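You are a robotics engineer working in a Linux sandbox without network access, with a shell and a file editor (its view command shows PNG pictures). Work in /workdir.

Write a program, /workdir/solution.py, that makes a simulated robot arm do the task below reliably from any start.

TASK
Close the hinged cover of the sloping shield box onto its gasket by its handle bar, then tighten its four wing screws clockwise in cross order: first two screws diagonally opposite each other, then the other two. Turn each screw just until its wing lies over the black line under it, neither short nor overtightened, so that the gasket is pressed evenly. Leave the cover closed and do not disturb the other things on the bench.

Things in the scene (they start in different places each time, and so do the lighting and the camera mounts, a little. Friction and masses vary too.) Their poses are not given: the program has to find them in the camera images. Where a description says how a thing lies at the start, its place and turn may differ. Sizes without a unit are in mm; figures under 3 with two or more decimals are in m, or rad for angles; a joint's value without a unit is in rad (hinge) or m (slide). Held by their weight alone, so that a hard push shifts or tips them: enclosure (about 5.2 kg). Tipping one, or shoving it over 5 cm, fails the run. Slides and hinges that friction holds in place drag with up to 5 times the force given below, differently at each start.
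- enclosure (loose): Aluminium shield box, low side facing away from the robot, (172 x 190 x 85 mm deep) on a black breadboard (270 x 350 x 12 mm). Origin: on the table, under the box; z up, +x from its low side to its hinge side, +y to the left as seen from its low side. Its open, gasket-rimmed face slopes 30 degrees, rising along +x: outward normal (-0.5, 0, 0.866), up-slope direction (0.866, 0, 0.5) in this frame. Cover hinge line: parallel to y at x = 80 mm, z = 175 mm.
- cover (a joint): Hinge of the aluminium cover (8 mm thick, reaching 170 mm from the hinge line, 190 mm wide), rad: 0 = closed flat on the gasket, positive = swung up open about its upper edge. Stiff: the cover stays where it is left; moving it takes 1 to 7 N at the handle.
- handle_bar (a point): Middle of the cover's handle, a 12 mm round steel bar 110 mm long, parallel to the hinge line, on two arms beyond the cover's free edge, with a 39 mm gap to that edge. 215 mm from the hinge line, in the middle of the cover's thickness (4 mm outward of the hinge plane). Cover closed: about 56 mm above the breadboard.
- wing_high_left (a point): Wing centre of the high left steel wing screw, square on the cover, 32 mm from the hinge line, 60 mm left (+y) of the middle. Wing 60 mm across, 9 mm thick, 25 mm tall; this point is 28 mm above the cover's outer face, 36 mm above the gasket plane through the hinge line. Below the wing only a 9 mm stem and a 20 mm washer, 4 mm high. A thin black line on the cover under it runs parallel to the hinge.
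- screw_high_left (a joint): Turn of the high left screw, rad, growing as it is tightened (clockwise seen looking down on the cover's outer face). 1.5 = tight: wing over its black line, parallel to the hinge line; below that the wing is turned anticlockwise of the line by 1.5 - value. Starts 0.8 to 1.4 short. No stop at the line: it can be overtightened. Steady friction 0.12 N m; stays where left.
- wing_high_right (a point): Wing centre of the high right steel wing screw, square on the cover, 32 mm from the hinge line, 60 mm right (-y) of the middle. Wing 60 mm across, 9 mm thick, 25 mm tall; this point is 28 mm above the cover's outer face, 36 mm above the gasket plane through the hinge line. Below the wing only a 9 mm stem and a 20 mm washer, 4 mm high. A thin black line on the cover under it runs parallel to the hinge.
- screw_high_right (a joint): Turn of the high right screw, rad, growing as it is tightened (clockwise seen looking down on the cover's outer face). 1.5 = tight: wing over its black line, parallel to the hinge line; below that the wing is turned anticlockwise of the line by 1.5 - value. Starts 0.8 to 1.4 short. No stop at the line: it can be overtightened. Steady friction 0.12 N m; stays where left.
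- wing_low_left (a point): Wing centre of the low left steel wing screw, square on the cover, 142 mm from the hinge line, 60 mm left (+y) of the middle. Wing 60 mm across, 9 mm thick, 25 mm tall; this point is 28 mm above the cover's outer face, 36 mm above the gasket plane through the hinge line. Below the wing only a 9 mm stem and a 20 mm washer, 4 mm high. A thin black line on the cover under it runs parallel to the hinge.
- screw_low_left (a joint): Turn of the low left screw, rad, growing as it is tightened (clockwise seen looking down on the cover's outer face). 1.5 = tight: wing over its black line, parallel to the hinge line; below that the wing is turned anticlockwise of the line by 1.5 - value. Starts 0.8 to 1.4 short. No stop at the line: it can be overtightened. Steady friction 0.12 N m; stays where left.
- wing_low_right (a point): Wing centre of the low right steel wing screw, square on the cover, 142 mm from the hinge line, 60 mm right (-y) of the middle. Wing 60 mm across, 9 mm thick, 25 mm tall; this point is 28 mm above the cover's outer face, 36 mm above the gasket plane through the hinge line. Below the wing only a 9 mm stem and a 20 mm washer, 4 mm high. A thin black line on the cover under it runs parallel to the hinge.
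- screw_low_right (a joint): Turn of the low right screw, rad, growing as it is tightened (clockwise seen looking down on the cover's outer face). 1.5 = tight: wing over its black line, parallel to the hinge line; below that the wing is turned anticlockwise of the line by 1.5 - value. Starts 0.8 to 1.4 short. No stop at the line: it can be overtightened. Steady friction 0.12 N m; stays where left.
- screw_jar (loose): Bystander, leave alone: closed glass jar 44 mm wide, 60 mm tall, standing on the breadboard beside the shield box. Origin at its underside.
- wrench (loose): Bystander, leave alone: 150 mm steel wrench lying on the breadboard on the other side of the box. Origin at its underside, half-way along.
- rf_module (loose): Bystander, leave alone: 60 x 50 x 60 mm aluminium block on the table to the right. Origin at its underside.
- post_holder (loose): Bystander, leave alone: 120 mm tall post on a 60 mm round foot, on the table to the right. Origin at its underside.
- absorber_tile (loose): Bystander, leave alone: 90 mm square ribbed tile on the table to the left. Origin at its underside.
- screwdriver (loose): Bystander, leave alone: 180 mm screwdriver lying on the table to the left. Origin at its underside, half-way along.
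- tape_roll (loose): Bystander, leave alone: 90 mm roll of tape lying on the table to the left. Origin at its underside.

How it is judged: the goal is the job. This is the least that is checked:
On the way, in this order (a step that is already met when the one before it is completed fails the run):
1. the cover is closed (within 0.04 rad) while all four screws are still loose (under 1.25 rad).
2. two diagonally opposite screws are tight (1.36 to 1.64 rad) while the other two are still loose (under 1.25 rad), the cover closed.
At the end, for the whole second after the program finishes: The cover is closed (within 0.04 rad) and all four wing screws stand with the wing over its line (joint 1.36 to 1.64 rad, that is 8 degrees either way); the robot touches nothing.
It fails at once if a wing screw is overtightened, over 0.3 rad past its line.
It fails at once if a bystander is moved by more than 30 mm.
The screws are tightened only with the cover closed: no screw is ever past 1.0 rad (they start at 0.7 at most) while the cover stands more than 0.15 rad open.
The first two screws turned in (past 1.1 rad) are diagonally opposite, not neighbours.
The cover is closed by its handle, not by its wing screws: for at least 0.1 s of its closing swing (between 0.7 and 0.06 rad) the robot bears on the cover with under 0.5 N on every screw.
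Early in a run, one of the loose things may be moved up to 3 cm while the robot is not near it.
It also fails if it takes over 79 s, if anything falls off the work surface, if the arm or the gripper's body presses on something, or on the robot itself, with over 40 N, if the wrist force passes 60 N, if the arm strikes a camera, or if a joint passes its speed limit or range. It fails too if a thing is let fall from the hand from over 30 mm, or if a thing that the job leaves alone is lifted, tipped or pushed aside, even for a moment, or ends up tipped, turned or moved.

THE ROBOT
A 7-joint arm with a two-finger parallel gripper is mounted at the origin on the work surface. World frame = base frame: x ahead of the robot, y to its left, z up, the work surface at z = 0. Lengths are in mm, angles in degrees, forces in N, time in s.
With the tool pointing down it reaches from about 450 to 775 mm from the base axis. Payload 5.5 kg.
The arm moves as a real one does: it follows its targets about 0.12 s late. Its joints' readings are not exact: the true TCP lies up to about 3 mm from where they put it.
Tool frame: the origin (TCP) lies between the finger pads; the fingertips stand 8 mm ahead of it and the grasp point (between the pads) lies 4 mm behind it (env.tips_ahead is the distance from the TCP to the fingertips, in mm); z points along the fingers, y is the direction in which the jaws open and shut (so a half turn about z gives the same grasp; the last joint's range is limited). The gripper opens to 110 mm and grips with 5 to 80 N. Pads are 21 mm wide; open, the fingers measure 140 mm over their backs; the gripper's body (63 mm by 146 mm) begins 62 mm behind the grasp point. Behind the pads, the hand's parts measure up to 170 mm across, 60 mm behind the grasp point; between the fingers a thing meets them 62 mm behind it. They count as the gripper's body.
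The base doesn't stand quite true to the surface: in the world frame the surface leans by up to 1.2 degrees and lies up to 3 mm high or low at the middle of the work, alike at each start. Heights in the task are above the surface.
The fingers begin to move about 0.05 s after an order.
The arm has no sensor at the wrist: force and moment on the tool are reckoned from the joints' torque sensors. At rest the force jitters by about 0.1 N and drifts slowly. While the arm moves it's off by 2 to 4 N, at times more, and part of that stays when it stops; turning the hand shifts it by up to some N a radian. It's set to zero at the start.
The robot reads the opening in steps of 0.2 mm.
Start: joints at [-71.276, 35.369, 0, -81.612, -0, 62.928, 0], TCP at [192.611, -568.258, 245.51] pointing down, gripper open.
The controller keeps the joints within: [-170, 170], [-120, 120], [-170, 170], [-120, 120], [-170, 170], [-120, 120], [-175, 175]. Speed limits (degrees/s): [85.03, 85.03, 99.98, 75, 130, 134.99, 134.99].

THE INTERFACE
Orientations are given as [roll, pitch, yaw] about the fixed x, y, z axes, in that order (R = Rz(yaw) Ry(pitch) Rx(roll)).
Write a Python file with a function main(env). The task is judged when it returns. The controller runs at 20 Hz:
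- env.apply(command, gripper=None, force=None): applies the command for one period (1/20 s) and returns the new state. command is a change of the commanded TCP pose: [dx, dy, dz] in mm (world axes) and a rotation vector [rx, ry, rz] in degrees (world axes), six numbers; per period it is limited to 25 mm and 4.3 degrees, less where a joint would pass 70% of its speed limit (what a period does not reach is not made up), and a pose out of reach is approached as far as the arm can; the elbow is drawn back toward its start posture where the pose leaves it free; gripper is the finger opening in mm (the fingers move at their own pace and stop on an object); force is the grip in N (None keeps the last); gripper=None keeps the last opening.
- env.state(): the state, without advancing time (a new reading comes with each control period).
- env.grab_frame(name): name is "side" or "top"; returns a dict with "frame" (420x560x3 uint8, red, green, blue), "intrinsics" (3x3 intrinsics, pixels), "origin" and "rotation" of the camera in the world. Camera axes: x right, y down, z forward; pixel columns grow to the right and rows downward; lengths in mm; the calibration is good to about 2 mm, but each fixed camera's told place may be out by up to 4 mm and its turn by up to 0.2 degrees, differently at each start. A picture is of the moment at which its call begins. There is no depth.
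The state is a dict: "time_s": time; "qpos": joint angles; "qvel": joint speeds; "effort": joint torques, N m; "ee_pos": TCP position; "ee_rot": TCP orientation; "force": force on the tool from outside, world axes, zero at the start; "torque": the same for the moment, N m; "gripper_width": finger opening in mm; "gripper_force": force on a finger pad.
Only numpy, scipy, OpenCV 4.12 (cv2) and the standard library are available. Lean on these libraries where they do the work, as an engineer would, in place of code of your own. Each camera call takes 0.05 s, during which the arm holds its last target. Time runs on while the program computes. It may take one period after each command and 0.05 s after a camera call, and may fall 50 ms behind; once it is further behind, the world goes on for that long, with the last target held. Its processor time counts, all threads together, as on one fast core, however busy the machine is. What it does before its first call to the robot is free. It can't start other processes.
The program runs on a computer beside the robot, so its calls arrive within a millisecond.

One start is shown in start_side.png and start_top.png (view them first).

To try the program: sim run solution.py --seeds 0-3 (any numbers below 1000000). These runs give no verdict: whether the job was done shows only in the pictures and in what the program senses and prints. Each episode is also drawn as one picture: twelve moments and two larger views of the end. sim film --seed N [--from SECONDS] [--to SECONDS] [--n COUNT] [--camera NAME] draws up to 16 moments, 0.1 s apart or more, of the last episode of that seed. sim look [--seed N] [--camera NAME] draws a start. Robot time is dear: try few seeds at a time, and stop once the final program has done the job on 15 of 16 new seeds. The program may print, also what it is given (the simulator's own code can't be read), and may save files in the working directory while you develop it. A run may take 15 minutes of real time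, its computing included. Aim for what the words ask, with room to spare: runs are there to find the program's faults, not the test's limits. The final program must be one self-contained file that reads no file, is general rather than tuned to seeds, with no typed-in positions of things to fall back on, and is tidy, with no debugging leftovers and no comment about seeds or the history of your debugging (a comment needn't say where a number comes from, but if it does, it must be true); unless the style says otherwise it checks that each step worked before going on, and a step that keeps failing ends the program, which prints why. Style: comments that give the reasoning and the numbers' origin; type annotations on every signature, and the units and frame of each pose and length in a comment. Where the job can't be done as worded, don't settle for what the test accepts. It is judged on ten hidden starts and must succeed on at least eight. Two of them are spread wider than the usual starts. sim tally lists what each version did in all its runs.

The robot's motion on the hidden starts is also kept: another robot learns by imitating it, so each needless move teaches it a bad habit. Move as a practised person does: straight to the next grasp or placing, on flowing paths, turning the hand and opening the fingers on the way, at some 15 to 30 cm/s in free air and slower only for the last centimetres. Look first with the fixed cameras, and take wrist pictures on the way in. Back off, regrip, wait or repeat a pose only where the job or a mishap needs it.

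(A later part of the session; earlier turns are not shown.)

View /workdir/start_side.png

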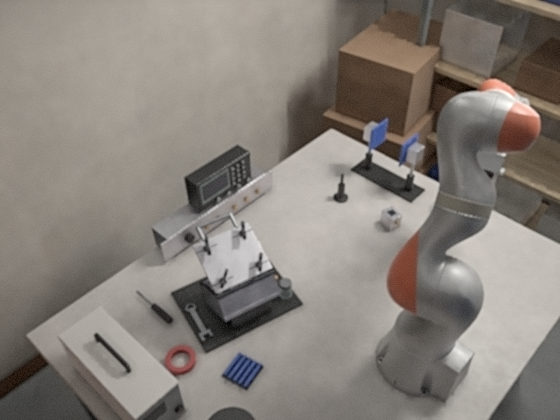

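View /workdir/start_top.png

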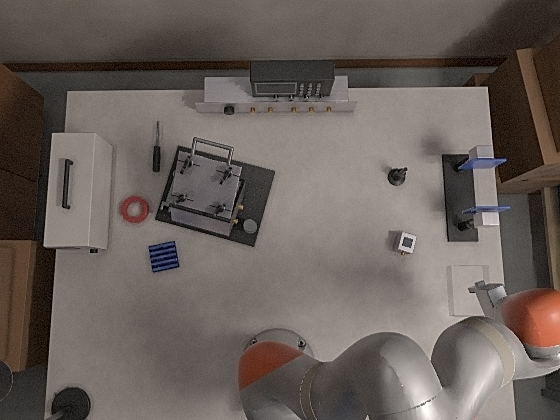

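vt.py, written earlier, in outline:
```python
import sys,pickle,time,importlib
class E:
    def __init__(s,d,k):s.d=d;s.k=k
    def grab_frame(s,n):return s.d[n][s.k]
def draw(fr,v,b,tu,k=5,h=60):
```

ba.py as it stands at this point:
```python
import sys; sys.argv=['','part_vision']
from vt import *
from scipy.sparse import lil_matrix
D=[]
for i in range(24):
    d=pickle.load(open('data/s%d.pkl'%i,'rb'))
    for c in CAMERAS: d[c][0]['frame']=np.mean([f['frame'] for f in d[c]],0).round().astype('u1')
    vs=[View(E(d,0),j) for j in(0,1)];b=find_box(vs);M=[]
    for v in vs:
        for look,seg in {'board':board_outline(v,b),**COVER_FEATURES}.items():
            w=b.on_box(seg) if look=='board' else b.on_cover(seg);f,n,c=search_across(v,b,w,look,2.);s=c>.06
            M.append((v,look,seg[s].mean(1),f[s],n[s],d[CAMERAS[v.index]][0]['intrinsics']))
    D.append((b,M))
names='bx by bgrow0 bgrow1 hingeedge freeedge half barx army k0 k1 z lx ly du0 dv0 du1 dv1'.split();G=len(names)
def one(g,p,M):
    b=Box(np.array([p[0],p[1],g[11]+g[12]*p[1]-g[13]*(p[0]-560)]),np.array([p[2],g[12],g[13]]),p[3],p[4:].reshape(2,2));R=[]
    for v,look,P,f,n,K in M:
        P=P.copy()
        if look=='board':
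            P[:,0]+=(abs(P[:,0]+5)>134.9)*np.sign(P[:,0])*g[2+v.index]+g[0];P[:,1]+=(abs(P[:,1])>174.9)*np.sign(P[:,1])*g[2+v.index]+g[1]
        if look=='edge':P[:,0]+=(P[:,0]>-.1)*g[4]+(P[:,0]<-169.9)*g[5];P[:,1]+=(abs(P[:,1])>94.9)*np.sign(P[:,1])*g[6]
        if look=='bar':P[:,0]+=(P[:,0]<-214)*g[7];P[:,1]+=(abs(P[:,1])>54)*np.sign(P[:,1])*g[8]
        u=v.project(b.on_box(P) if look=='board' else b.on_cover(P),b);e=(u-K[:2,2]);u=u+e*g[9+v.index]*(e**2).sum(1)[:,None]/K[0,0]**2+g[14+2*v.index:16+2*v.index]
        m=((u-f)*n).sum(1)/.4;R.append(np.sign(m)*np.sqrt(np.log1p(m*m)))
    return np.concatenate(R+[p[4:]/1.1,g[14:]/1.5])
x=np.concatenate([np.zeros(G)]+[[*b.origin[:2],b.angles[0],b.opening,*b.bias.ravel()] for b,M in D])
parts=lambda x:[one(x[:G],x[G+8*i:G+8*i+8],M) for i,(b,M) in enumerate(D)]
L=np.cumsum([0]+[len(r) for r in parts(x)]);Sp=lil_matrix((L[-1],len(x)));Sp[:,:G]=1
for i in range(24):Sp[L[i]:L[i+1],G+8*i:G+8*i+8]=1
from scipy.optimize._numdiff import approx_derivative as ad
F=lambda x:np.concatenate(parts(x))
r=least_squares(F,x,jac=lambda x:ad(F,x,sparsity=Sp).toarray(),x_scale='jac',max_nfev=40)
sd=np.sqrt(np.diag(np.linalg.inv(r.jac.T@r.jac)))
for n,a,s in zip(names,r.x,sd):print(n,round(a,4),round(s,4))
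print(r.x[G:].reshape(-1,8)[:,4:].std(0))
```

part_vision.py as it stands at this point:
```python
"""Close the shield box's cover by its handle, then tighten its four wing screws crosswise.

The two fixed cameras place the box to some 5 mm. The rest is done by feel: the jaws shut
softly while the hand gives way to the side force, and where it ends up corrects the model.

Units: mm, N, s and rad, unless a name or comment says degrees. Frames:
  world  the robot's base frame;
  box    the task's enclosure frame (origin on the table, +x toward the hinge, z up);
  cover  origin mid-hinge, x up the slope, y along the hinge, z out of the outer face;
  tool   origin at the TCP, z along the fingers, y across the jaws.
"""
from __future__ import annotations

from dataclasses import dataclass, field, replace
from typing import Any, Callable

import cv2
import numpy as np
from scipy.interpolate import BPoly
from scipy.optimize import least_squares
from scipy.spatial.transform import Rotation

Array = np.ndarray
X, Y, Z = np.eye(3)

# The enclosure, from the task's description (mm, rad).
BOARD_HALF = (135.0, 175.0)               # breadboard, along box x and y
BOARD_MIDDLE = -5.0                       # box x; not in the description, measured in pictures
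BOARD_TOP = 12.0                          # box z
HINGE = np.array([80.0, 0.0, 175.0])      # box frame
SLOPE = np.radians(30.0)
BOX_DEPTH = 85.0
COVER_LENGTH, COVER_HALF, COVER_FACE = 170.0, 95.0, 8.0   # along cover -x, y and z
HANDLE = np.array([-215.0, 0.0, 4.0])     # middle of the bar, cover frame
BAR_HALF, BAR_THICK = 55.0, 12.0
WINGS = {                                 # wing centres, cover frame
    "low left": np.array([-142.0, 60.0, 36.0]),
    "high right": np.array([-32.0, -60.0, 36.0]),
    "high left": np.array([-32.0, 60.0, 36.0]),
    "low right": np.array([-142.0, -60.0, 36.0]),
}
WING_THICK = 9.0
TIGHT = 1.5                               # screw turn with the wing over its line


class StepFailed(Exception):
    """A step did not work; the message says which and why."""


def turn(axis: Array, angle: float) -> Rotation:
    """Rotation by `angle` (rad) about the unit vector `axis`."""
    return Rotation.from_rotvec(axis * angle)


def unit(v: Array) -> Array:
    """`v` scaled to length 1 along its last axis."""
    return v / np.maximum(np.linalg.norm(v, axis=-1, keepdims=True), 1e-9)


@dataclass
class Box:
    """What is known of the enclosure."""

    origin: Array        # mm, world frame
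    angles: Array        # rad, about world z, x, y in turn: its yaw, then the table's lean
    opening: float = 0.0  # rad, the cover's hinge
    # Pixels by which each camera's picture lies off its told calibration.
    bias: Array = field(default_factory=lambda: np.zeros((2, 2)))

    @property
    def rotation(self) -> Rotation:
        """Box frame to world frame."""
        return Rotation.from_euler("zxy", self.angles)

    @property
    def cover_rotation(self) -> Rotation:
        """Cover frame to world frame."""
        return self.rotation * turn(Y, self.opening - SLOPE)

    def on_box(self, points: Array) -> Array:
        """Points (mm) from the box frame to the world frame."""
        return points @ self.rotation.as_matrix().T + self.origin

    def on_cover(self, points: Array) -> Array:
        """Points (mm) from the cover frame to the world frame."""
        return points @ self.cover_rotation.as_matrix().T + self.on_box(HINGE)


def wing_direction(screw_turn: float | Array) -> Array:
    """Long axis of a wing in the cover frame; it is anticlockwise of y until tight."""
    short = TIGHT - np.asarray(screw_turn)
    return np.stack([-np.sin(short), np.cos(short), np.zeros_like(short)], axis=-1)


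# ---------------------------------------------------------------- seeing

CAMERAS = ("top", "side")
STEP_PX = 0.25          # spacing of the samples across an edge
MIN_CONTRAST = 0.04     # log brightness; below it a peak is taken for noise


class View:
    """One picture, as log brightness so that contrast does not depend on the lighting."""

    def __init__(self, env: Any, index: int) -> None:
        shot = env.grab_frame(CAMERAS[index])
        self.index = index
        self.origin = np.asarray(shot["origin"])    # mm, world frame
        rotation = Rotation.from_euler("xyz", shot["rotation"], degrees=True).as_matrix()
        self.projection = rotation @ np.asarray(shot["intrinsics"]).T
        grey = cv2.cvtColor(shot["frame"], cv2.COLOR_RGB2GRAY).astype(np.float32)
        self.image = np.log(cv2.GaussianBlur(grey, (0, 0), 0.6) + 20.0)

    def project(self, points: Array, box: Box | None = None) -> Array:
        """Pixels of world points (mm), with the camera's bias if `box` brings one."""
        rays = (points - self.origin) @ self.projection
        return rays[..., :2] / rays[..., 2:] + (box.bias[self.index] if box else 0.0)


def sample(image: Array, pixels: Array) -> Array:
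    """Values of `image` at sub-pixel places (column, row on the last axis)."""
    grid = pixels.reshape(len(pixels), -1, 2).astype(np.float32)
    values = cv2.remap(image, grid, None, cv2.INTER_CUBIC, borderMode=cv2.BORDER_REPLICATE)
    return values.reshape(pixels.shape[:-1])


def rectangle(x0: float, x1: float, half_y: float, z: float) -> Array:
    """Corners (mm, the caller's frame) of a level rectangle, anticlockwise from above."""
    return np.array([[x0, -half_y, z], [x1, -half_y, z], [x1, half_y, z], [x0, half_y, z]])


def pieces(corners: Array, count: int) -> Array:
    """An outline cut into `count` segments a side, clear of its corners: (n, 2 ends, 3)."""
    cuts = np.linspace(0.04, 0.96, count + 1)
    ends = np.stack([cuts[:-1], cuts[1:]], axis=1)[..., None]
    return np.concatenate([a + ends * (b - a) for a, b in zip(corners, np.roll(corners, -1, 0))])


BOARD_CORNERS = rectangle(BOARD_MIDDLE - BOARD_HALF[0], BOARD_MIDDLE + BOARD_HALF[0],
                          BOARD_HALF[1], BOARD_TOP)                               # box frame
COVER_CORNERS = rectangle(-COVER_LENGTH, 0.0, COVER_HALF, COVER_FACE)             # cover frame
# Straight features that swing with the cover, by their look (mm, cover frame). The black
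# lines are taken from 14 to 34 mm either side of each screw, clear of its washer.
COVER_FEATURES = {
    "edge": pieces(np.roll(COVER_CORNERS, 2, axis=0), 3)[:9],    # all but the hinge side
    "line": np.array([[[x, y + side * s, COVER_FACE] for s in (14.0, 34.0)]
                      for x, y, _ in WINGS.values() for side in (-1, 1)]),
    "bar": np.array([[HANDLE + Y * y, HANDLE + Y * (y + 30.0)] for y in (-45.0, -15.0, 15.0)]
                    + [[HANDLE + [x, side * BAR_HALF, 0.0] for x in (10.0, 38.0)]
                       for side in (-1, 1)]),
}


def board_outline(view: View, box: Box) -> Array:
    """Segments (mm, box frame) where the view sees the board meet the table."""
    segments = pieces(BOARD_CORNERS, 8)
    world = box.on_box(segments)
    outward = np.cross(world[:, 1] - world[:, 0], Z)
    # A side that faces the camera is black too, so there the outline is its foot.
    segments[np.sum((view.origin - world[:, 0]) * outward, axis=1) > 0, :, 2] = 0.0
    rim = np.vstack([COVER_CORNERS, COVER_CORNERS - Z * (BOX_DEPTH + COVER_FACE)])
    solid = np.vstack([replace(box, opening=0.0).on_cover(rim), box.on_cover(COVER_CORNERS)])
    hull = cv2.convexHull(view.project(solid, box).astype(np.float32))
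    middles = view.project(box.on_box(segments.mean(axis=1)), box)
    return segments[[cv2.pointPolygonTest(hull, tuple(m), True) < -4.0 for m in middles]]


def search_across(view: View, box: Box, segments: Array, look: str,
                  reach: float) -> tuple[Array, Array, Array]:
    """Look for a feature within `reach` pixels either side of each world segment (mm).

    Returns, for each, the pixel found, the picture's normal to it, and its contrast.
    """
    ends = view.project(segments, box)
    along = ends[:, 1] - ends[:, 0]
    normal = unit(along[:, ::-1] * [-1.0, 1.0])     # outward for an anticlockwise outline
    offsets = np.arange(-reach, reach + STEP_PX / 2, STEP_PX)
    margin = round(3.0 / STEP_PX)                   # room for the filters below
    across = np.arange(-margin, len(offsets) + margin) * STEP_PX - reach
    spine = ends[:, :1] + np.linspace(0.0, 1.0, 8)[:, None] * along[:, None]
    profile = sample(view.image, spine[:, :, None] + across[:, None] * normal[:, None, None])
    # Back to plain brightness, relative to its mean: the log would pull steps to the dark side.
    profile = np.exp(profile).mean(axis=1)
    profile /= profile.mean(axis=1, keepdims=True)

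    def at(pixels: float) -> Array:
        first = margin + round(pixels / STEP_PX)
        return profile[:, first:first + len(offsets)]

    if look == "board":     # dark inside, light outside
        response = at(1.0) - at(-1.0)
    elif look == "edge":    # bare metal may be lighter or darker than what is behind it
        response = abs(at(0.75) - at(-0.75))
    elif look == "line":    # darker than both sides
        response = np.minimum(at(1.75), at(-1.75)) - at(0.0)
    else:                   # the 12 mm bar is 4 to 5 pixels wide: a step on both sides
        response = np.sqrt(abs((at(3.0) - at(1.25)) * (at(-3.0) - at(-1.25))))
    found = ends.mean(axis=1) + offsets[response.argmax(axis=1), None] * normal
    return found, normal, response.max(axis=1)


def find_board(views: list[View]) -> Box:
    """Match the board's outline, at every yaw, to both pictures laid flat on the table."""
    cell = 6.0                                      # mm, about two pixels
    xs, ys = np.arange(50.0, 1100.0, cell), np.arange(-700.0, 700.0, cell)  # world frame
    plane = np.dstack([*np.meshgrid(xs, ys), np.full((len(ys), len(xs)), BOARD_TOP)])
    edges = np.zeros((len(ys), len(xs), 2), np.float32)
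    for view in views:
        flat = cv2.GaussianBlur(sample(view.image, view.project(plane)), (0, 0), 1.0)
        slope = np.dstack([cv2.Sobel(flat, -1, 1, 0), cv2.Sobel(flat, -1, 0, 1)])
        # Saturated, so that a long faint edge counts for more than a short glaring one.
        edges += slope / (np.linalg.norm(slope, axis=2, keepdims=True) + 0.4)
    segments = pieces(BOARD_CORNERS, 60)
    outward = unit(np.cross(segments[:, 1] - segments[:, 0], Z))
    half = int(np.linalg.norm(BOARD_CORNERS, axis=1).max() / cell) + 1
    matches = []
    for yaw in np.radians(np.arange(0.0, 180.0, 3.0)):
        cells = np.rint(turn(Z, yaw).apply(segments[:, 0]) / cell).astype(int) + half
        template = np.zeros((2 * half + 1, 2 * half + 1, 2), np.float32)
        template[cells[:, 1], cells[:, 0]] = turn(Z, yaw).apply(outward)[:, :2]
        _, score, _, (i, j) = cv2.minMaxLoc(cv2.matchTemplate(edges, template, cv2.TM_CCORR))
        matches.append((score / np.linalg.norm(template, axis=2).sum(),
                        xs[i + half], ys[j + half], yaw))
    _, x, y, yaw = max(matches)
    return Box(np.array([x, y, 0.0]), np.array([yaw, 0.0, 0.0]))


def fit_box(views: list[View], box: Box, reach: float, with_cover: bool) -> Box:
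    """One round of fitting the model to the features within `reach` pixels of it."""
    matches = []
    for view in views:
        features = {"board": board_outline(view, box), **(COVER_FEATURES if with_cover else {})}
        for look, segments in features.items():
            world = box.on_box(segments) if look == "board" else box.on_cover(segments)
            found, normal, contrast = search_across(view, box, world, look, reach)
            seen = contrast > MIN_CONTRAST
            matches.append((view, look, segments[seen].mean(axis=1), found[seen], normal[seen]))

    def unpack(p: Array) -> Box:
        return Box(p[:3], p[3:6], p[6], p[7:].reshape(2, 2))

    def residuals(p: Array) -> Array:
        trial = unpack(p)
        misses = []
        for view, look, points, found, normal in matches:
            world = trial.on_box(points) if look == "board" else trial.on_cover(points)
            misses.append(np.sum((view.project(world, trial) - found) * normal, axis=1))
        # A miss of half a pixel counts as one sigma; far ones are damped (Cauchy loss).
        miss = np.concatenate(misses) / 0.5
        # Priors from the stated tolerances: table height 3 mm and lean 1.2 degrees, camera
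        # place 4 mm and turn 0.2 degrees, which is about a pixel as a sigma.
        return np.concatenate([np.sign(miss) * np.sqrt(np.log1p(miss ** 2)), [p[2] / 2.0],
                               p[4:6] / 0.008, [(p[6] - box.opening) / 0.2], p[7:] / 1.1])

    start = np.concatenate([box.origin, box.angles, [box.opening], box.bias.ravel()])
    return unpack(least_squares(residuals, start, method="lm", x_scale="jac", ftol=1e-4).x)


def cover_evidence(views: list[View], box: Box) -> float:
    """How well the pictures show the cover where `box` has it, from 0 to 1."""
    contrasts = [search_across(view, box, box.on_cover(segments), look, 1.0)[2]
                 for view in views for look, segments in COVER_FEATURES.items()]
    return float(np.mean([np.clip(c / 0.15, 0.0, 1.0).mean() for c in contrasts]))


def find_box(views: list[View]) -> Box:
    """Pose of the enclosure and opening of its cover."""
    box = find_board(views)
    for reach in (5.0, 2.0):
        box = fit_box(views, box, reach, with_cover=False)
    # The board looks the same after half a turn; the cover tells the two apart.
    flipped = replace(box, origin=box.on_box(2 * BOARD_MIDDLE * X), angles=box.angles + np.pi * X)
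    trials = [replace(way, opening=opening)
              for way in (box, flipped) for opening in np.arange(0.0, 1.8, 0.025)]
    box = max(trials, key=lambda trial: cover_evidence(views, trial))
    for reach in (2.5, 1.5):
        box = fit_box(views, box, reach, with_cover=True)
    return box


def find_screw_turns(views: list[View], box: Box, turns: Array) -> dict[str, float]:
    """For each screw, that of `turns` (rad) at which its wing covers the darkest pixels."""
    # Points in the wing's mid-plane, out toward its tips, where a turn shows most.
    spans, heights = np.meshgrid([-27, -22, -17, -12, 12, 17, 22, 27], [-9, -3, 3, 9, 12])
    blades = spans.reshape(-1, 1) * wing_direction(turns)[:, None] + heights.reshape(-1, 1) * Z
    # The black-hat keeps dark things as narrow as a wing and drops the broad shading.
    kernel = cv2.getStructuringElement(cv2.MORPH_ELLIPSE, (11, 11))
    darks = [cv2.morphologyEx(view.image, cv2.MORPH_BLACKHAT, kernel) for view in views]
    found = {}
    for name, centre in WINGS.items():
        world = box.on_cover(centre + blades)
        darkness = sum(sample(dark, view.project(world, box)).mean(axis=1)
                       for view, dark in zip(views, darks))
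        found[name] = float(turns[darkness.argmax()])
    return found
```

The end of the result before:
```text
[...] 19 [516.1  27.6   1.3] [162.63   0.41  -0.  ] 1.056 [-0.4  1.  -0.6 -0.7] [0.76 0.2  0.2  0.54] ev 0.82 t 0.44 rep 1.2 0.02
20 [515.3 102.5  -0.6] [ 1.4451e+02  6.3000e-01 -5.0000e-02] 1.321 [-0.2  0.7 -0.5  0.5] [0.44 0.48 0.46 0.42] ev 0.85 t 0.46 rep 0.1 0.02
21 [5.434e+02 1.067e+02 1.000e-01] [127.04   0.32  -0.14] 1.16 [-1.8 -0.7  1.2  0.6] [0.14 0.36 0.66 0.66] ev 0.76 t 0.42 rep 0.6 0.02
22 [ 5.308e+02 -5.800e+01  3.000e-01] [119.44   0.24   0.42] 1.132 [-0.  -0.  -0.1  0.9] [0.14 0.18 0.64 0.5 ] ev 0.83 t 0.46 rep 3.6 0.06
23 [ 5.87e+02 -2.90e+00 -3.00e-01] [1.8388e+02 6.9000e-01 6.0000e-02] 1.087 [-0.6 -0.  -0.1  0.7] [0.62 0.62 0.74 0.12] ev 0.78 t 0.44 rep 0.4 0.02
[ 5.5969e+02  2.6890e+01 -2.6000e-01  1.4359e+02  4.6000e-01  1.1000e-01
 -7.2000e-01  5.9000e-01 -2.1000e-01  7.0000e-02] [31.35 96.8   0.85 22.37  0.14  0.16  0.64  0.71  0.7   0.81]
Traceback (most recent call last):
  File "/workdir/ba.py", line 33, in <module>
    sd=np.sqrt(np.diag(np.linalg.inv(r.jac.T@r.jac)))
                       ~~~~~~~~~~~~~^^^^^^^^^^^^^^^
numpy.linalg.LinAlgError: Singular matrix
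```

```bash
cd /workdir; sed -i 's/np.linalg.inv/np.linalg.pinv/' ba.py; python3 ba.py; cat > vq.py <<'E'
import sys; sys.argv=['',sys.argv[1]]
from vt import *
ims=[]
for i in range(24):
    d=pickle.load(open('data/s%d.pkl'%i,'rb'));vs=[View(E(d,0),j) for j in(0,1)];b=find_box(vs);o=[]
    for dq in(-.08,-.04,0,.04,.08):
        c=replace(b,opening=b.opening+dq)
        for r in(2.5,1.5):c=fit_box(vs,c,r,True)
        o.append('%+.3f/%.2f'%(c.opening-b.opening,cover_evidence(vs,c)))
    ev=[cover_evidence(vs,replace(b,opening=q)) for q in np.arange(0,1.8,.025) if abs(q-b.opening)>.15]
    print(i,round(b.opening,3),*o,'other %.2f'%max(ev))
    if i in(6,22,23,21):ims.append(np.hstack([draw(d[c][0]['frame'],v,b,{},4,55) for c,v in zip(CAMERAS,vs)]))
cv2.imwrite('z.png',np.vstack([np.hstack(ims[:2]),np.hstack(ims[2:])]))
E
python3 vq.py part_vision
```

View /workdir/z.png

```text
bx -0.8475 0.2509
by 0.4955 0.2472
bgrow0 0.1017 0.1608
bgrow1 -1.9323 0.1705
hingeedge -1143572708.1872 0.0
freeedge -1.3597 0.2193
half 0.1095 0.1319
barx -0.4049 0.2146
army 0.1468 0.184
k0 0.0059 0.0244
k1 0.054 0.024
z -0.4194 1.2677
lx 0.0159 0.0012
ly 0.0071 0.0012
du0 -0.0549 0.2557
dv0 -0.0373 0.2495
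du1 -0.1566 0.2426
dv1 -0.0758 0.2581
[0.70441398 0.68812391 0.85792202 0.94474594]
0 1.249 +0.003/0.85 +0.001/0.85 +0.001/0.85 +0.003/0.84 +0.001/0.85 other 0.73
1 1.014 -0.009/0.87 -0.003/0.87 +0.000/0.87 -0.003/0.87 -0.002/0.87 other 0.81
2 0.895 -0.000/0.82 -0.001/0.82 +0.006/0.82 +0.000/0.82 +0.002/0.82 other 0.75
3 1.139 +0.002/0.80 +0.002/0.80 +0.001/0.80 +0.003/0.80 +0.001/0.80 other 0.68
4 1.137 -0.000/0.77 -0.002/0.77 -0.000/0.77 -0.002/0.77 -0.001/0.77 other 0.56
5 0.991 +0.004/0.85 +0.000/0.85 +0.002/0.85 +0.000/0.85 -0.002/0.85 other 0.72
6 1.323 -0.001/0.85 -0.000/0.85 -0.004/0.85 -0.002/0.85 +0.004/0.85 other 0.66
7 1.271 +0.000/0.84 -0.001/0.84 +0.001/0.84 -0.001/0.84 +0.001/0.84 other 0.62
8 1.039 -0.002/0.87 -0.002/0.87 -0.003/0.87 -0.002/0.87 -0.003/0.87 other 0.69
9 1.166 +0.007/0.76 +0.008/0.76 +0.000/0.76 -0.004/0.76 +0.004/0.76 other 0.57
10 0.95 +0.005/0.79 +0.005/0.79 +0.005/0.79 +0.003/0.79 +0.002/0.79 other 0.57
11 1.043 -0.005/0.78 -0.004/0.78 -0.006/0.78 -0.002/0.78 -0.002/0.78 other 0.63
12 1.077 -0.002/0.80 -0.002/0.80 -0.001/0.80 -0.001/0.80 -0.002/0.79 other 0.65
13 0.914 -0.001/0.74 -0.001/0.74 +0.000/0.74 -0.001/0.74 -0.001/0.74 other 0.62
14 1.179 -0.001/0.82 +0.000/0.82 -0.000/0.82 +0.003/0.82 +0.013/0.82 other 0.66
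15 1.163 -0.006/0.78 -0.005/0.78 +0.002/0.79 -0.004/0.78 -0.005/0.78 other 0.59
16 1.135 -0.001/0.84 -0.000/0.85 -0.000/0.85 +0.000/0.85 +0.019/0.85 other 0.69
17 0.979 -0.002/0.83 +0.000/0.83 -0.000/0.83 -0.000/0.84 -0.001/0.83 other 0.62
18 1.027 +0.003/0.81 +0.002/0.81 -0.002/0.81 -0.002/0.81 -0.003/0.81 other 0.61
19 1.056 -0.002/0.83 +0.001/0.82 -0.005/0.82 +0.001/0.82 -0.001/0.82 other 0.66
20 1.321 +0.001/0.85 -0.001/0.85 -0.000/0.85 +0.000/0.85 +0.003/0.85 other 0.70
21 1.16 +0.000/0.76 +0.005/0.76 +0.001/0.76 +0.007/0.76 +0.006/0.76 other 0.60
22 1.132 -0.002/0.82 +0.006/0.82 +0.010/0.82 +0.019/0.82 +0.010/0.82 other 0.60
23 1.087 -0.002/0.78 +0.001/0.78 +0.001/0.78 +0.003/0.78 -0.003/0.78 other 0.62
```

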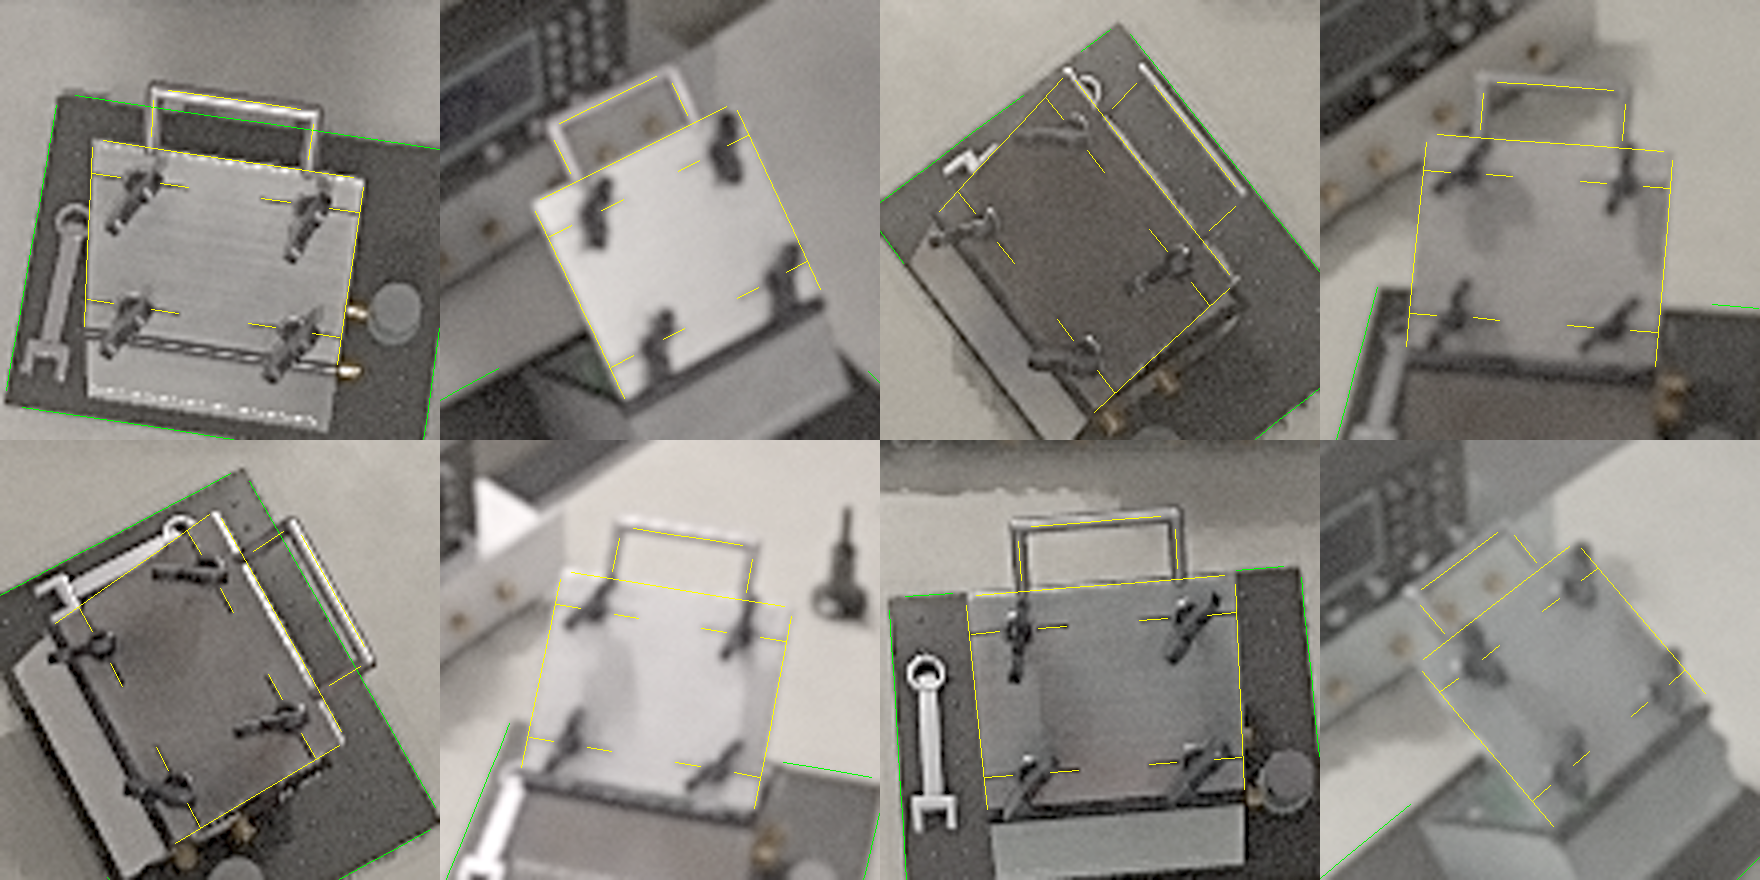

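```bash
cd /workdir; python3 - <<'E'
s=open('part_vision.py').read()
s=s.replace('''def fit_box(views: list[View], box: Box, reach: float, with_cover: bool) -> Box:
    """One round of fitting the model to the features within `reach` pixels of it."""
''','''def fit_box(views: list[View], box: Box, reach: float, with_cover: bool,
            slide_only: bool = False) -> Box:
    """One round of fitting the model to the features within `reach` pixels of it.

    With `slide_only` just the box's place and yaw on the table may change.
    """
''')
s=s.replace('''    def unpack(p: Array) -> Box:
        return Box(p[:3], p[3:6], p[6], p[7:].reshape(2, 2))

    def residuals(p: Array) -> Array:
        trial = unpack(p)
''','''    start = np.concatenate([box.origin, box.angles, [box.opening], box.bias.ravel()])
    free = [0, 1, 3] if slide_only else list(range(len(start)))

    def unpack(values: Array) -> Box:
        p = start.copy()
        p[free] = values
        return Box(p[:3], p[3:6], p[6], p[7:].reshape(2, 2))

    def residuals(values: Array) -> Array:
        trial = unpack(values)
''')
a=s.index("        return np.concatenate([np.sign(miss)");b=s.index("def cover_evidence")
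s=s[:a]+'''        return np.concatenate([np.sign(miss) * np.sqrt(np.log1p(miss ** 2)),
                               [trial.origin[2] / 2.0, (trial.opening - box.opening) / 0.2],
                               trial.angles[1:] / 0.012, trial.bias.ravel() / 1.1])

    return unpack(least_squares(residuals, start[free], method="lm", x_scale="jac", ftol=1e-4).x)


'''+s[b:]
s=s.replace("np.clip(c / 0.15, 0.0, 1.0).mean() for c in contrasts","np.mean(c / (abs(c) + 0.15)) for c in contrasts")
s=s.replace('''    for reach in (2.5, 1.5):
        box = fit_box(views, box, reach, with_cover=True)
    return box
''','''    for reach in (2.5, 1.5):
        box = fit_box(views, box, reach, with_cover=True)
    return box


def find_box_again(views: list[View], box: Box) -> Box:
    """Follow a box that has slid on the table; the arm may hide part of it by now."""
    board = find_board(views)
    half_turns = round((box.angles[0] - board.angles[0]) / np.pi)
    box = replace(box, origin=np.append(board.origin[:2], box.origin[2]),
                  angles=np.append(board.angles[0] + half_turns * np.pi, box.angles[1:]))
    for reach in (6.0, 3.0, 1.5):
        box = fit_box(views, box, reach, with_cover=False, slide_only=True)
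    return box


def outline_agreement(view: View, box: Box) -> float:
    """Share of the board's outline that the view shows within a pixel of the model."""
    world = box.on_box(board_outline(view, box))
    found, _, contrast = search_across(view, box, world, "board", 3.0)
    miss = np.linalg.norm(found - view.project(world, box).mean(axis=1), axis=1)
    return float(np.mean((miss < 1.2) & (contrast > MIN_CONTRAST)))
''')
open('part_vision.py','w').write(s)
E
cat > part_motion.py <<'E'


# ---------------------------------------------------------------- moving

PERIOD = 0.05           # s, the controller's
# Link lengths (mm) of the 7-joint arm; they reproduce the stated start joints and TCP.
SHOULDER_HEIGHT, UPPER_ARM, FOREARM, WRIST_TO_TCP = 360.0, 420.0, 400.0, 275.5
JOINT_RANGE = np.radians([170.0, 120.0, 170.0, 120.0, 170.0, 120.0, 175.0])
JOINT_SPEED = np.radians([85.0, 85.0, 100.0, 75.0, 130.0, 135.0, 135.0])
# The controller drops what exceeds 70% of a joint's speed or 86 degrees/s of the hand.
JOINT_SPEED_SHARE = 0.55
HAND_TURN_RATE = np.radians(75.0)
MIN_ELBOW = np.radians(20.0)    # a straighter elbow has to race for every millimetre
FREE_SPEED, NEAR_SPEED = 280.0, 70.0    # mm/s, in free air and at the end of an approach
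ALONG = np.linspace(0.0, 1.0, 81)       # where a path is sampled


@dataclass
class Pose:
    """A pose of the tool, or a row of them along a path."""

    position: Array      # TCP, mm, world frame
    rotation: Rotation   # tool frame to world frame

    def __getitem__(self, index: int) -> Pose:
        return Pose(self.position[index], self.rotation[index])


def joints(pose: Pose) -> Array:
    """Joint angles (rad) with the elbow up, as the controller keeps it."""
    x, y, z = (pose.position - pose.rotation.apply(Z) * WRIST_TO_TCP - Z * SHOULDER_HEIGHT).T
    cosine = (x * x + y * y + z * z - UPPER_ARM ** 2 - FOREARM ** 2) / (2 * UPPER_ARM * FOREARM)
    elbow = np.arccos(np.clip(cosine, -1.0, 1.0))
    swing = np.arctan2(y, x)
    lift = np.arctan2(np.hypot(x, y), z) - np.arctan2(FOREARM * np.sin(elbow),
                                                      UPPER_ARM + FOREARM * np.cos(elbow))
    forearm = Rotation.from_euler("ZY", np.stack([swing, lift + elbow], axis=-1))
    wrist = (forearm.inv() * pose.rotation).as_euler("ZYZ")
    return np.stack([swing, lift, 0.0 * swing, -elbow, *wrist.T], axis=-1)


def within_reach(path: Pose) -> bool:
    """Whether the arm can follow the path with some joint range to spare."""
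    angles = np.unwrap(joints(path), axis=0)
    return bool(np.all(abs(angles) < JOINT_RANGE - np.radians(5.0))
                and np.all(-angles[:, 3] > MIN_ELBOW))


def curve(start: Pose, end: Pose, via: list[Array], turning: tuple[float, float]) -> Pose:
    """Bezier path drawn toward the `via` points (mm, world frame).

    The hand turns within the `turning` share of it. The last joint's spin is blended on
    its own, so that the hand never takes a short way that leads through that joint's stop.
    """
    points = np.array([start.position, *via, end.position])
    share = np.clip((ALONG - turning[0]) / (turning[1] - turning[0]), 0.0, 1.0)
    share = share * share * (3.0 - 2.0 * share)
    spins = np.array([joints(start)[6], joints(end)[6]])
    unspun = Rotation.concatenate([start.rotation, end.rotation]) * turn(Z, -spins)
    rotation = Slerp([0.0, 1.0], unspun)(share) * turn(Z, np.interp(share, [0.0, 1.0], spins))
    return Pose(BPoly(points[:, None], [0.0, 1.0])(ALONG), rotation)


def timed(path: Pose, speed: float, end_speed: float | None = None,
          turn_rate: float = HAND_TURN_RATE) -> list[Pose]:
    """One pose per control period along the path, easing in and out (speeds in mm/s, rad/s)."""
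    lengths = np.linalg.norm(np.diff(path.position, axis=0), axis=1)
    to_go = np.cumsum(lengths[::-1])[::-1]
    speeds = np.interp(to_go, [15.0, 70.0], [end_speed or speed, speed])
    swings = abs(np.diff(np.unwrap(joints(path), axis=0), axis=0))
    durations = np.max([lengths / speeds,
                        (path.rotation[1:] * path.rotation[:-1].inv()).magnitude() / turn_rate,
                        (swings / (JOINT_SPEED * JOINT_SPEED_SHARE)).max(axis=1)], axis=0)
    clock = np.append(0.0, np.cumsum(durations + 1e-6))
    # Smoothing the clock over a third of a second ramps the speed at both ends.
    ramp = np.hanning(9)[1:-1]
    count = int(np.ceil(clock[-1] / PERIOD))
    ticks = np.cumsum(np.convolve(np.full(count, clock[-1] / count), ramp / ramp.sum()))
    ticks = np.minimum(ticks, clock[-1])
    poses = Pose(interp1d(clock, path.position, axis=0)(ticks), Slerp(clock, path.rotation)(ticks))
    return [poses[i] for i in range(len(ticks))]


class Arm:
    """The robot, commanded by absolute poses."""

    def __init__(self, env: Any) -> None:
        self.env = env
        self.state = env.state()
        self.target = self.pose
        self.zero = np.zeros(3)     # N, world frame: the force reading with nothing touched

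    @property
    def pose(self) -> Pose:
        """Where the joints' readings put the tool."""
        return Pose(np.array(self.state["ee_pos"]),
                    Rotation.from_euler("xyz", self.state["ee_rot"], degrees=True))

    @property
    def force(self) -> Array:
        """Force on the tool (N, world frame) since the last `tare`."""
        return np.asarray(self.state["force"]) - self.zero

    @property
    def width(self) -> float:
        """Opening of the jaws, mm."""
        return float(self.state["gripper_width"])

    def tare(self) -> None:
        """Take the present force reading as zero."""
        self.zero = np.array(self.state["force"])

    def step(self, target: Pose, opening: float | None = None, grip: float | None = None) -> None:
        """Command a pose, and optionally the jaws (mm, N), for one period."""
        spin = (target.rotation * self.target.rotation.inv()).as_rotvec(degrees=True)
        command = np.concatenate([target.position - self.target.position, spin])
        self.state = self.env.apply(command, gripper=opening, force=grip)
        self.target = target

    def follow(self, poses: list[Pose], opening: float | None = None) -> None:
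        """Move through free air."""
        for pose in poses:
            self.step(pose, opening)

    def give(self, axes: list[Array], slack: float) -> Array:
        """Shift (mm, world frame) that yields to force above `slack` (N) along the axes."""
        pushes = np.array(axes) @ self.force
        pushes -= np.clip(pushes, -slack, slack)
        return np.clip(pushes * GIVE, -GIVE_LIMIT, GIVE_LIMIT) @ np.array(axes)


# ---------------------------------------------------------------- the job

GIVE, GIVE_LIMIT = 0.03, 0.8
OPEN_JAWS = 36.0        # mm: 12 mm clear either side of the bar, and as much to the cover's edge
SOFT_GRIP, BAR_GRIP, WING_GRIP = 8.0, 25.0, 60.0    # N
GRASP_BEHIND_TCP = 4.0  # mm
LIFT = 32.0             # mm: from a wing's centre until the fingertips are 11 mm over its top
ATTEMPTS = 3


def hand(back: Array, across: Array, flip: int) -> Rotation:
    """Tool rotation with the fingers pointing against `back` and the pads along `across`.

    Both are world directions; `flip` (+1 or -1) picks one of the two equal grasps.
    """
    z = -np.broadcast_to(back, np.broadcast_shapes(back.shape, across.shape))
    y = unit(np.cross(z, across * flip))
    return Rotation.from_matrix(np.stack([np.cross(y, z), y, z], axis=-1))


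def leaning(box: Box, lean: float | Array) -> Array:
    """World direction `lean` rad from upright toward the box's low side; SLOPE is square."""
    return (box.rotation * turn(Y, -np.asarray(lean))).apply(Z)


def swing_path(box: Box, end: float, lean: float, flip: int) -> Pose:
    """The hand's path, holding the bar, as the cover swings to the opening `end` (rad).

    The round bar rolls between the pads, so the hand need not turn as far as the cover: it
    starts at most 10 degrees past upright and comes to `lean` as the cover shuts.
    """
    openings = box.opening + (end - box.opening) * ALONG
    bar = box.on_box(HINGE + turn(Y, openings - SLOPE).apply(HANDLE))
    leans = np.maximum(lean - openings * 0.45, SLOPE - openings - (SLOPE - lean))
    back = leaning(box, leans)
    return Pose(bar - back * GRASP_BEHIND_TCP, hand(back, box.rotation.apply(Y), flip))


def turn_path(box: Box, name: str, start: float, lean: float, flip: int) -> Pose:
    """The hand's path, holding a wing, as its screw goes from `start` (rad) to tight."""
    across = box.cover_rotation.apply(wing_direction(start + (TIGHT - start) * ALONG))
    return Pose(np.tile(box.on_cover(WINGS[name]), (len(ALONG), 1)),
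                hand(leaning(box, lean), across, flip))


@dataclass
class Grasp:
    """How the hand is held for one piece of the job."""

    lean: float     # rad, see `leaning`
    flip: int       # see `hand`


def plan_grasps(start: Pose, box: Box, turns: dict[str, float]) -> dict[str, Grasp]:
    """Grasps for the handle and each wing that are in reach and turn the hand least.

    The cover faces away from the robot, so a hand square to it can be out of reach. It is
    then held more upright, by as little as will do.
    """
    shut = replace(box, opening=0.0)
    lift = shut.cover_rotation.apply(Z) * (LIFT + 8.0)     # with room for later corrections

    def options(name: str) -> list[tuple[Grasp, Array]]:
        found = []
        for flip in (1, -1):
            for lean in np.radians(np.arange(20.0 if name == "handle" else 30.0, 4.0, -2.5)):
                path = (swing_path(box, 0.0, lean, flip) if name == "handle"
                        else turn_path(shut, name, turns[name], lean, flip))
                if within_reach(path) and within_reach(Pose(path.position + lift, path.rotation)):
                    found.append((Grasp(lean, flip), joints(path)[[0, -1], 6]))
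                    break
        if not found:
            raise StepFailed(f"the {name} grasp is out of the arm's reach")
        return found

    def cost(choice: tuple[tuple[Grasp, Array], ...]) -> float:
        spins = np.concatenate([[joints(start)[6]], *(spin for _, spin in choice)])
        return abs(np.diff(spins)).sum() - 10.0 * sum(grasp.lean for grasp, _ in choice)

    names = ["handle", *WINGS]
    best = min(product(*map(options, names)), key=cost)
    return {name: grasp for name, (grasp, _) in zip(names, best)}


def look(env: Any) -> list[View]:
    """A picture from each fixed camera."""
    return [View(env, index) for index in range(len(CAMERAS))]


def survey(env: Any) -> tuple[Box, dict[str, float]]:
    """The box and the turn of each screw, seen before the arm comes near."""
    for _ in range(ATTEMPTS):
        views = look(env)
        box = find_box(views)
        if min(outline_agreement(view, box) for view in views) > 0.5:
            # The screws start 0.8 to 1.4 rad short of tight.
            return box, find_screw_turns(views, box, TIGHT - np.arange(0.75, 1.46, 0.02))
    raise StepFailed("the cameras do not show the box clearly")


def reach_handle(arm: Arm, box: Box, grasp: Grasp) -> Box:
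    """Bring the open jaws round the bar, checking on the way in that the box is still there."""
    for _ in range(ATTEMPTS):
        goal = swing_path(box, 0.0, grasp.lean, grasp.flip)[0]
        back = -goal.rotation.apply(Z)
        start = arm.target.position
        rise = min(0.25 * np.linalg.norm(goal.position - start), 130.0)
        above = goal.position + back * rise
        early = np.append((start + (above - start) * 0.25)[:2], max(start[2], above[2]))
        poses = timed(curve(arm.target, goal, [early, above + back * rise * 0.3, above], (0.0, 0.8)),
                      FREE_SPEED, NEAR_SPEED)
        # The last look is taken with the hand near, but still clear of a box moved 3 cm.
        near = next(i for i, pose in enumerate(poses)
                    if np.linalg.norm(pose.position - goal.position) < 65.0)
        arm.follow(poses[:near], OPEN_JAWS)
        agreement = outline_agreement(View(arm.env, CAMERAS.index("side")), box)
        print("agreement", agreement)  #DBG
        if agreement > 0.75:
            arm.follow(poses[near:], OPEN_JAWS)
            return box
        box = find_box_again(look(arm.env), box)
    raise StepFailed("the box does not stay where the cameras found it")


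def take_hold(arm: Arm, thickness: float, grip: float) -> bool:
    """Shut the jaws softly, centring the hand by feel, then grip. False if they hold nothing."""
    across = arm.target.rotation.apply(Y)
    for _ in range(2):
        arm.step(arm.target, 0.0, SOFT_GRIP)
    arm.tare()
    widths = [np.inf, np.inf]
    for _ in range(60):
        shift = arm.give([across], 1.5)
        arm.step(Pose(arm.target.position + shift, arm.target.rotation))
        widths.append(arm.width)
        if widths[-3] - widths[-1] < 0.3 and abs(arm.force @ across) < 3.0:
            break
    arm.step(arm.target, 0.0, grip)
    return thickness - 3.0 < arm.width < thickness + 9.0


def correct(box: Box, arm: Arm, held: Array) -> Box:
    """Shift the model so that the `held` point (mm, cover frame) lies midway between the jaws."""
    across = arm.pose.rotation.apply(Y)
    print("correct", round((arm.pose.position - box.on_cover(held)) @ across,1), arm.width)  #DBG
    return replace(box, origin=box.origin + across * ((arm.pose.position - box.on_cover(held)) @ across))


def let_go(arm: Arm) -> None:
    """Open the jaws until the pads are clear."""
    held = arm.width
    for _ in range(20):
        arm.step(arm.target, OPEN_JAWS)
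        if arm.width > held + 4.0:
            return
    raise StepFailed("the jaws do not open")


def close_cover(arm: Arm, box: Box, grasp: Grasp) -> Box:
    """Swing the cover down by its bar until the gasket is felt."""
    if not take_hold(arm, BAR_THICK, BAR_GRIP):
        raise StepFailed("the jaws missed the handle")
    box = correct(box, arm, HANDLE)
    hinge, axis = box.on_box(HINGE), box.rotation.apply(Y)
    poses = timed(swing_path(box, 0.04, grasp.lean, grasp.flip), 180.0, 50.0)[:-3]
    poses += timed(swing_path(replace(box, opening=0.04), -0.08, grasp.lean, grasp.flip), 20.0)[2:]
    offset = arm.target.position - poses[0].position
    pushes = []
    for pose in poses:
        outward = unit(pose.position - hinge)
        offset = offset + arm.give([outward, axis], 4.0)
        arm.step(Pose(pose.position + offset, pose.rotation))
        pushes.append(arm.force @ np.cross(axis, outward))
        height = (arm.pose.position - hinge) @ leaning(box, SLOPE)
        if height < 15.0 and pushes[-1] > np.median(pushes) + 8.0:
            break
    else:
        raise StepFailed("the cover did not meet its gasket")
    print("closed at", round(height,1), "drag", np.median(pushes).round(1), offset.round(1))  #DBG
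    box = correct(replace(box, opening=0.0), arm, HANDLE)
    let_go(arm)
    return box


def tighten(arm: Arm, box: Box, name: str, start: float, grasp: Grasp, rise: float) -> Box:
    """Hop over to a wing, take it and turn it onto its line."""
    normal = box.cover_rotation.apply(Z)
    goal = turn_path(box, name, start, grasp.lean, grasp.flip)[0]
    up, above = arm.target.position + normal * rise, goal.position + normal * LIFT * 1.4
    arm.follow(timed(curve(arm.target, goal, [up, up, above, above], (0.12, 0.88)),
                     FREE_SPEED, NEAR_SPEED), OPEN_JAWS)
    if not take_hold(arm, WING_THICK, WING_GRIP):
        raise StepFailed(f"the jaws missed the {name} wing")
    box = correct(box, arm, WINGS[name])
    plane = list(box.cover_rotation.apply([X, Y]))
    poses = timed(turn_path(box, name, start, grasp.lean, grasp.flip), NEAR_SPEED, turn_rate=1.1)
    for pose in poses + poses[-1:] * 3:
        arm.step(Pose(arm.target.position + arm.give(plane, 3.0), pose.rotation))
    box = correct(box, arm, WINGS[name])
    let_go(arm)
    return box


def do_job(env: Any) -> None:
    """Close the cover, tighten the screws in cross order and take the hand away."""
    arm = Arm(env)
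    box, turns = survey(env)
    grasps = plan_grasps(arm.target, box, turns)
    print(box, turns, {n:(round(np.degrees(g.lean)),g.flip) for n,g in grasps.items()})  #DBG
    box = reach_handle(arm, box, grasps["handle"])
    box = close_cover(arm, box, grasps["handle"])
    rise = LIFT * 1.4 + 36.0
    for name in WINGS:
        box = tighten(arm, box, name, turns[name], grasps[name], rise)
        rise = LIFT * 1.4
    away = Pose(arm.target.position + box.cover_rotation.apply(Z) * LIFT, arm.target.rotation)
    arm.follow(timed(curve(arm.target, away, [], (0.0, 1.0)), FREE_SPEED))
    env.box = box  #DBG


def main(env: Any) -> None:
    """Entry point."""
    try:
        do_job(env)
        print("Done: cover closed and four wings turned onto their lines.")
    except StepFailed as reason:
        print(f"Stopped: {reason}.")
E
python3 - <<'E'
s=open('/workdir/part_vision.py').read()
s=s.replace("from typing import Any, Callable","from itertools import product\nfrom typing import Any").replace("import BPoly","import BPoly, interp1d").replace("import Rotation\n","import Rotation, Slerp\n")
s=s.replace('''def turn(axis: Array, angle: float) -> Rotation:
    """Rotation by `angle` (rad) about the unit vector `axis`."""
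    return Rotation.from_rotvec(axis * angle)''','''def turn(axis: Array, angle: float | Array) -> Rotation:
    """Rotation by `angle` (rad; one or many) about the unit vector `axis`."""
    return Rotation.from_rotvec(np.multiply.outer(angle, axis))''')
open('/workdir/part_vision.py','w').write(s)
E
cat > harness.py <<'E'

# ---- development harness
_main=main
def main(env):
    import pickle,time,traceback
    class W:
        log=[];shots=[];tips_ahead=8.
        def state(s):return env.state()
        def grab_frame(s,n):
            f=env.grab_frame(n);s.shots.append((n,f))
            if FAKE is not None and len(s.shots)<=2:f=dict(f,origin=f['origin']+FAKE)
            return f
        def apply(s,c,gripper=None,force=None):
            import sys
            fr=sys._getframe(2);n=fr.f_code.co_name
            st=env.apply(c,gripper=gripper,force=force);s.log.append((n,np.array(c),gripper,force,st));return st
    w=W();s0=env.state()
    try:_main(w)
    except Exception:traceback.print_exc();print(traceback.format_exc())
    print('time',env.state()['time_s'])
    end=None
    if hasattr(w,'box') and INSPECT:
        a=Arm(env);p=a.target
        g=Pose(turn(Z,-.75).apply(p.position*[.85,.85,0])+Z*400,turn(Z,-.75)*p.rotation)
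        a.follow(timed(curve(p,g,[p.position+[-30,0,200]],(0,1)),450));a.follow([g]*3)
        end={c:[env.grab_frame(c) for _ in range(3)] for c in CAMERAS}
    pickle.dump(dict(s0=s0,log=w.log,shots=w.shots,end=end,box=vars(w.box) if hasattr(w,'box') else None),open('data/r%d.pkl'%time.time_ns(),'wb'))
E
cat > build.sh <<'E'
cat part_vision.py part_motion.py > full.py; grep -v '#DBG' full.py > solution.py
(cat full.py; echo "FAKE=${FAKE:-None}; INSPECT=${INSPECT:-True}"; cat harness.py) > dev.py
E
sh build.sh; python3 vq.py full | cut -c1-110; cat > pt.py <<'E'
import sys; sys.argv=['','full']
from vt import *
for i in range(24):
    d=pickle.load(open('data/s%d.pkl'%i,'rb'));e=E(d,0);e.state=lambda:d['state'];a=Arm(e)
    if i==0:print(np.degrees(joints(a.pose)))
    b,tu=survey(e);t=time.time();g=plan_grasps(a.target,b,tu);print(i,[(round(np.degrees(x.lean)),x.flip) for x in g.values()],round(time.time()-t,2),[round(outline_agreement(View(E(d,1),k),b),2) for k in(0,1)])
E
python3 pt.py
```

```text
0 1.254 +0.000/0.61 +0.001/0.61 +0.000/0.61 +0.001/0.60 +0.002/0.60 other 0.44
1 1.008 +0.001/0.60 +0.000/0.60 -0.004/0.60 +0.001/0.60 -0.004/0.60 other 0.54
2 0.894 +0.003/0.57 +0.003/0.57 +0.006/0.56 +0.006/0.56 +0.003/0.57 other 0.52
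3 1.144 -0.002/0.55 -0.002/0.55 -0.000/0.55 -0.004/0.55 -0.003/0.55 other 0.43
4 1.139 -0.000/0.53 -0.002/0.53 -0.001/0.53 -0.002/0.53 +0.000/0.53 other 0.36
5 0.993 +0.003/0.60 +0.002/0.60 -0.001/0.60 +0.002/0.60 +0.000/0.60 other 0.48
6 1.325 -0.003/0.56 -0.003/0.56 -0.002/0.56 -0.004/0.56 +0.004/0.56 other 0.42
7 1.274 -0.007/0.55 -0.002/0.55 -0.002/0.55 -0.001/0.55 -0.003/0.55 other 0.38
8 1.039 -0.005/0.56 -0.000/0.56 -0.000/0.56 +0.002/0.56 +0.001/0.56 other 0.44
9 1.168 +0.005/0.52 +0.004/0.52 +0.001/0.52 +0.001/0.52 +0.004/0.52 other 0.39
10 0.954 +0.005/0.52 +0.000/0.52 +0.001/0.52 +0.000/0.52 +0.003/0.52 other 0.32
11 1.043 -0.002/0.51 -0.000/0.51 -0.001/0.51 -0.003/0.51 -0.002/0.51 other 0.39
12 1.081 -0.001/0.56 -0.002/0.56 -0.000/0.56 -0.001/0.56 -0.002/0.56 other 0.44
13 0.915 -0.004/0.52 -0.002/0.52 +0.001/0.52 -0.000/0.52 +0.000/0.52 other 0.41
14 1.178 -0.000/0.50 +0.001/0.50 +0.000/0.50 -0.001/0.50 +0.011/0.50 other 0.38
15 1.163 -0.002/0.53 -0.001/0.53 +0.001/0.53 -0.003/0.53 -0.002/0.53 other 0.38
16 1.137 +0.000/0.54 +0.003/0.54 +0.003/0.54 +0.002/0.54 +0.024/0.54 other 0.44
17 0.977 +0.001/0.58 +0.002/0.58 +0.004/0.58 +0.003/0.58 +0.003/0.58 other 0.44
18 1.03 -0.002/0.51 -0.001/0.51 +0.003/0.51 +0.001/0.51 -0.002/0.51 other 0.37
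19 1.053 +0.004/0.55 +0.000/0.55 +0.003/0.55 +0.001/0.55 +0.002/0.55 other 0.44
20 1.324 -0.003/0.58 -0.000/0.58 +0.000/0.58 -0.001/0.58 -0.003/0.58 other 0.44
21 1.162 +0.002/0.48 +0.006/0.48 +0.001/0.48 +0.002/0.48 +0.001/0.48 other 0.36
22 1.142 -0.008/0.53 +0.013/0.53 +0.007/0.53 +0.023/0.52 +0.000/0.53 other 0.38
23 1.086 +0.002/0.50 -0.002/0.50 +0.002/0.50 -0.000/0.49 -0.002/0.50 other 0.39
[-7.12758783e+01  3.53685294e+01 -0.00000000e+00 -8.16119775e+01
  3.69093549e-04  6.29272303e+01  2.99365127e-04]
0 [(20, 1), (30, 1), (30, 1), (30, 1), (30, 1)] 0.01 [1.0, 0.92]
1 [(15, 1), (25, 1), (30, 1), (30, 1), (22, 1)] 0.02 [1.0, 0.8]
2 [(20, 1), (30, 1), (30, 1), (30, 1), (30, 1)] 0.01 [1.0, 0.8]
3 [(20, 1), (30, 1), (30, 1), (30, 1), (30, 1)] 0.01 [1.0, 0.96]
4 [(20, 1), (30, 1), (30, 1), (30, 1), (30, 1)] 0.01 [1.0, 0.91]
5 [(18, 1), (30, 1), (30, 1), (30, 1), (20, 1)] 0.02 [1.0, 0.92]
6 [(18, 1), (30, 1), (30, 1), (30, 1), (25, 1)] 0.02 [0.91, 0.8]
7 [(20, 1), (30, 1), (30, 1), (30, 1), (20, 1)] 0.02 [0.83, 0.96]
8 [(20, 1), (30, 1), (30, 1), (30, 1), (30, 1)] 0.02 [1.0, 1.0]
9 [(20, 1), (30, 1), (30, 1), (30, 1), (25, 1)] 0.02 [1.0, 0.83]
10 [(20, 1), (30, 1), (30, 1), (30, 1), (30, 1)] 0.01 [1.0, 1.0]
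11 [(20, 1), (30, 1), (30, 1), (30, 1), (30, 1)] 0.02 [1.0, 1.0]
12 [(20, 1), (30, 1), (30, 1), (30, 1), (30, 1)] 0.02 [1.0, 0.96]
13 [(20, 1), (30, 1), (30, 1), (30, 1), (30, 1)] 0.02 [1.0, 0.92]
14 [(20, -1), (30, -1), (30, -1), (30, -1), (30, -1)] 0.01 [0.96, 1.0]
15 [(18, 1), (30, 1), (30, 1), (30, 1), (22, 1)] 0.02 [1.0, 0.91]
16 [(20, 1), (30, 1), (30, 1), (30, 1), (30, 1)] 0.02 [1.0, 1.0]
17 [(20, 1), (30, 1), (30, 1), (30, 1), (30, 1)] 0.01 [1.0, 0.92]
18 [(20, 1), (30, 1), (30, 1), (30, 1), (30, 1)] 0.01 [1.0, 1.0]
19 [(20, 1), (30, 1), (30, 1), (30, 1), (30, 1)] 0.01 [1.0, 0.82]
20 [(20, 1), (30, 1), (30, 1), (30, 1), (30, 1)] 0.01 [1.0, 0.96]
21 [(20, 1), (30, 1), (30, 1), (30, 1), (30, 1)] 0.01 [1.0, 0.96]
22 [(20, 1), (30, 1), (30, 1), (30, 1), (30, 1)] 0.01 [0.85, 1.0]
23 [(18, -1), (28, -1), (30, -1), (30, -1), (30, -1)] 0.02 [1.0, 0.9]
```

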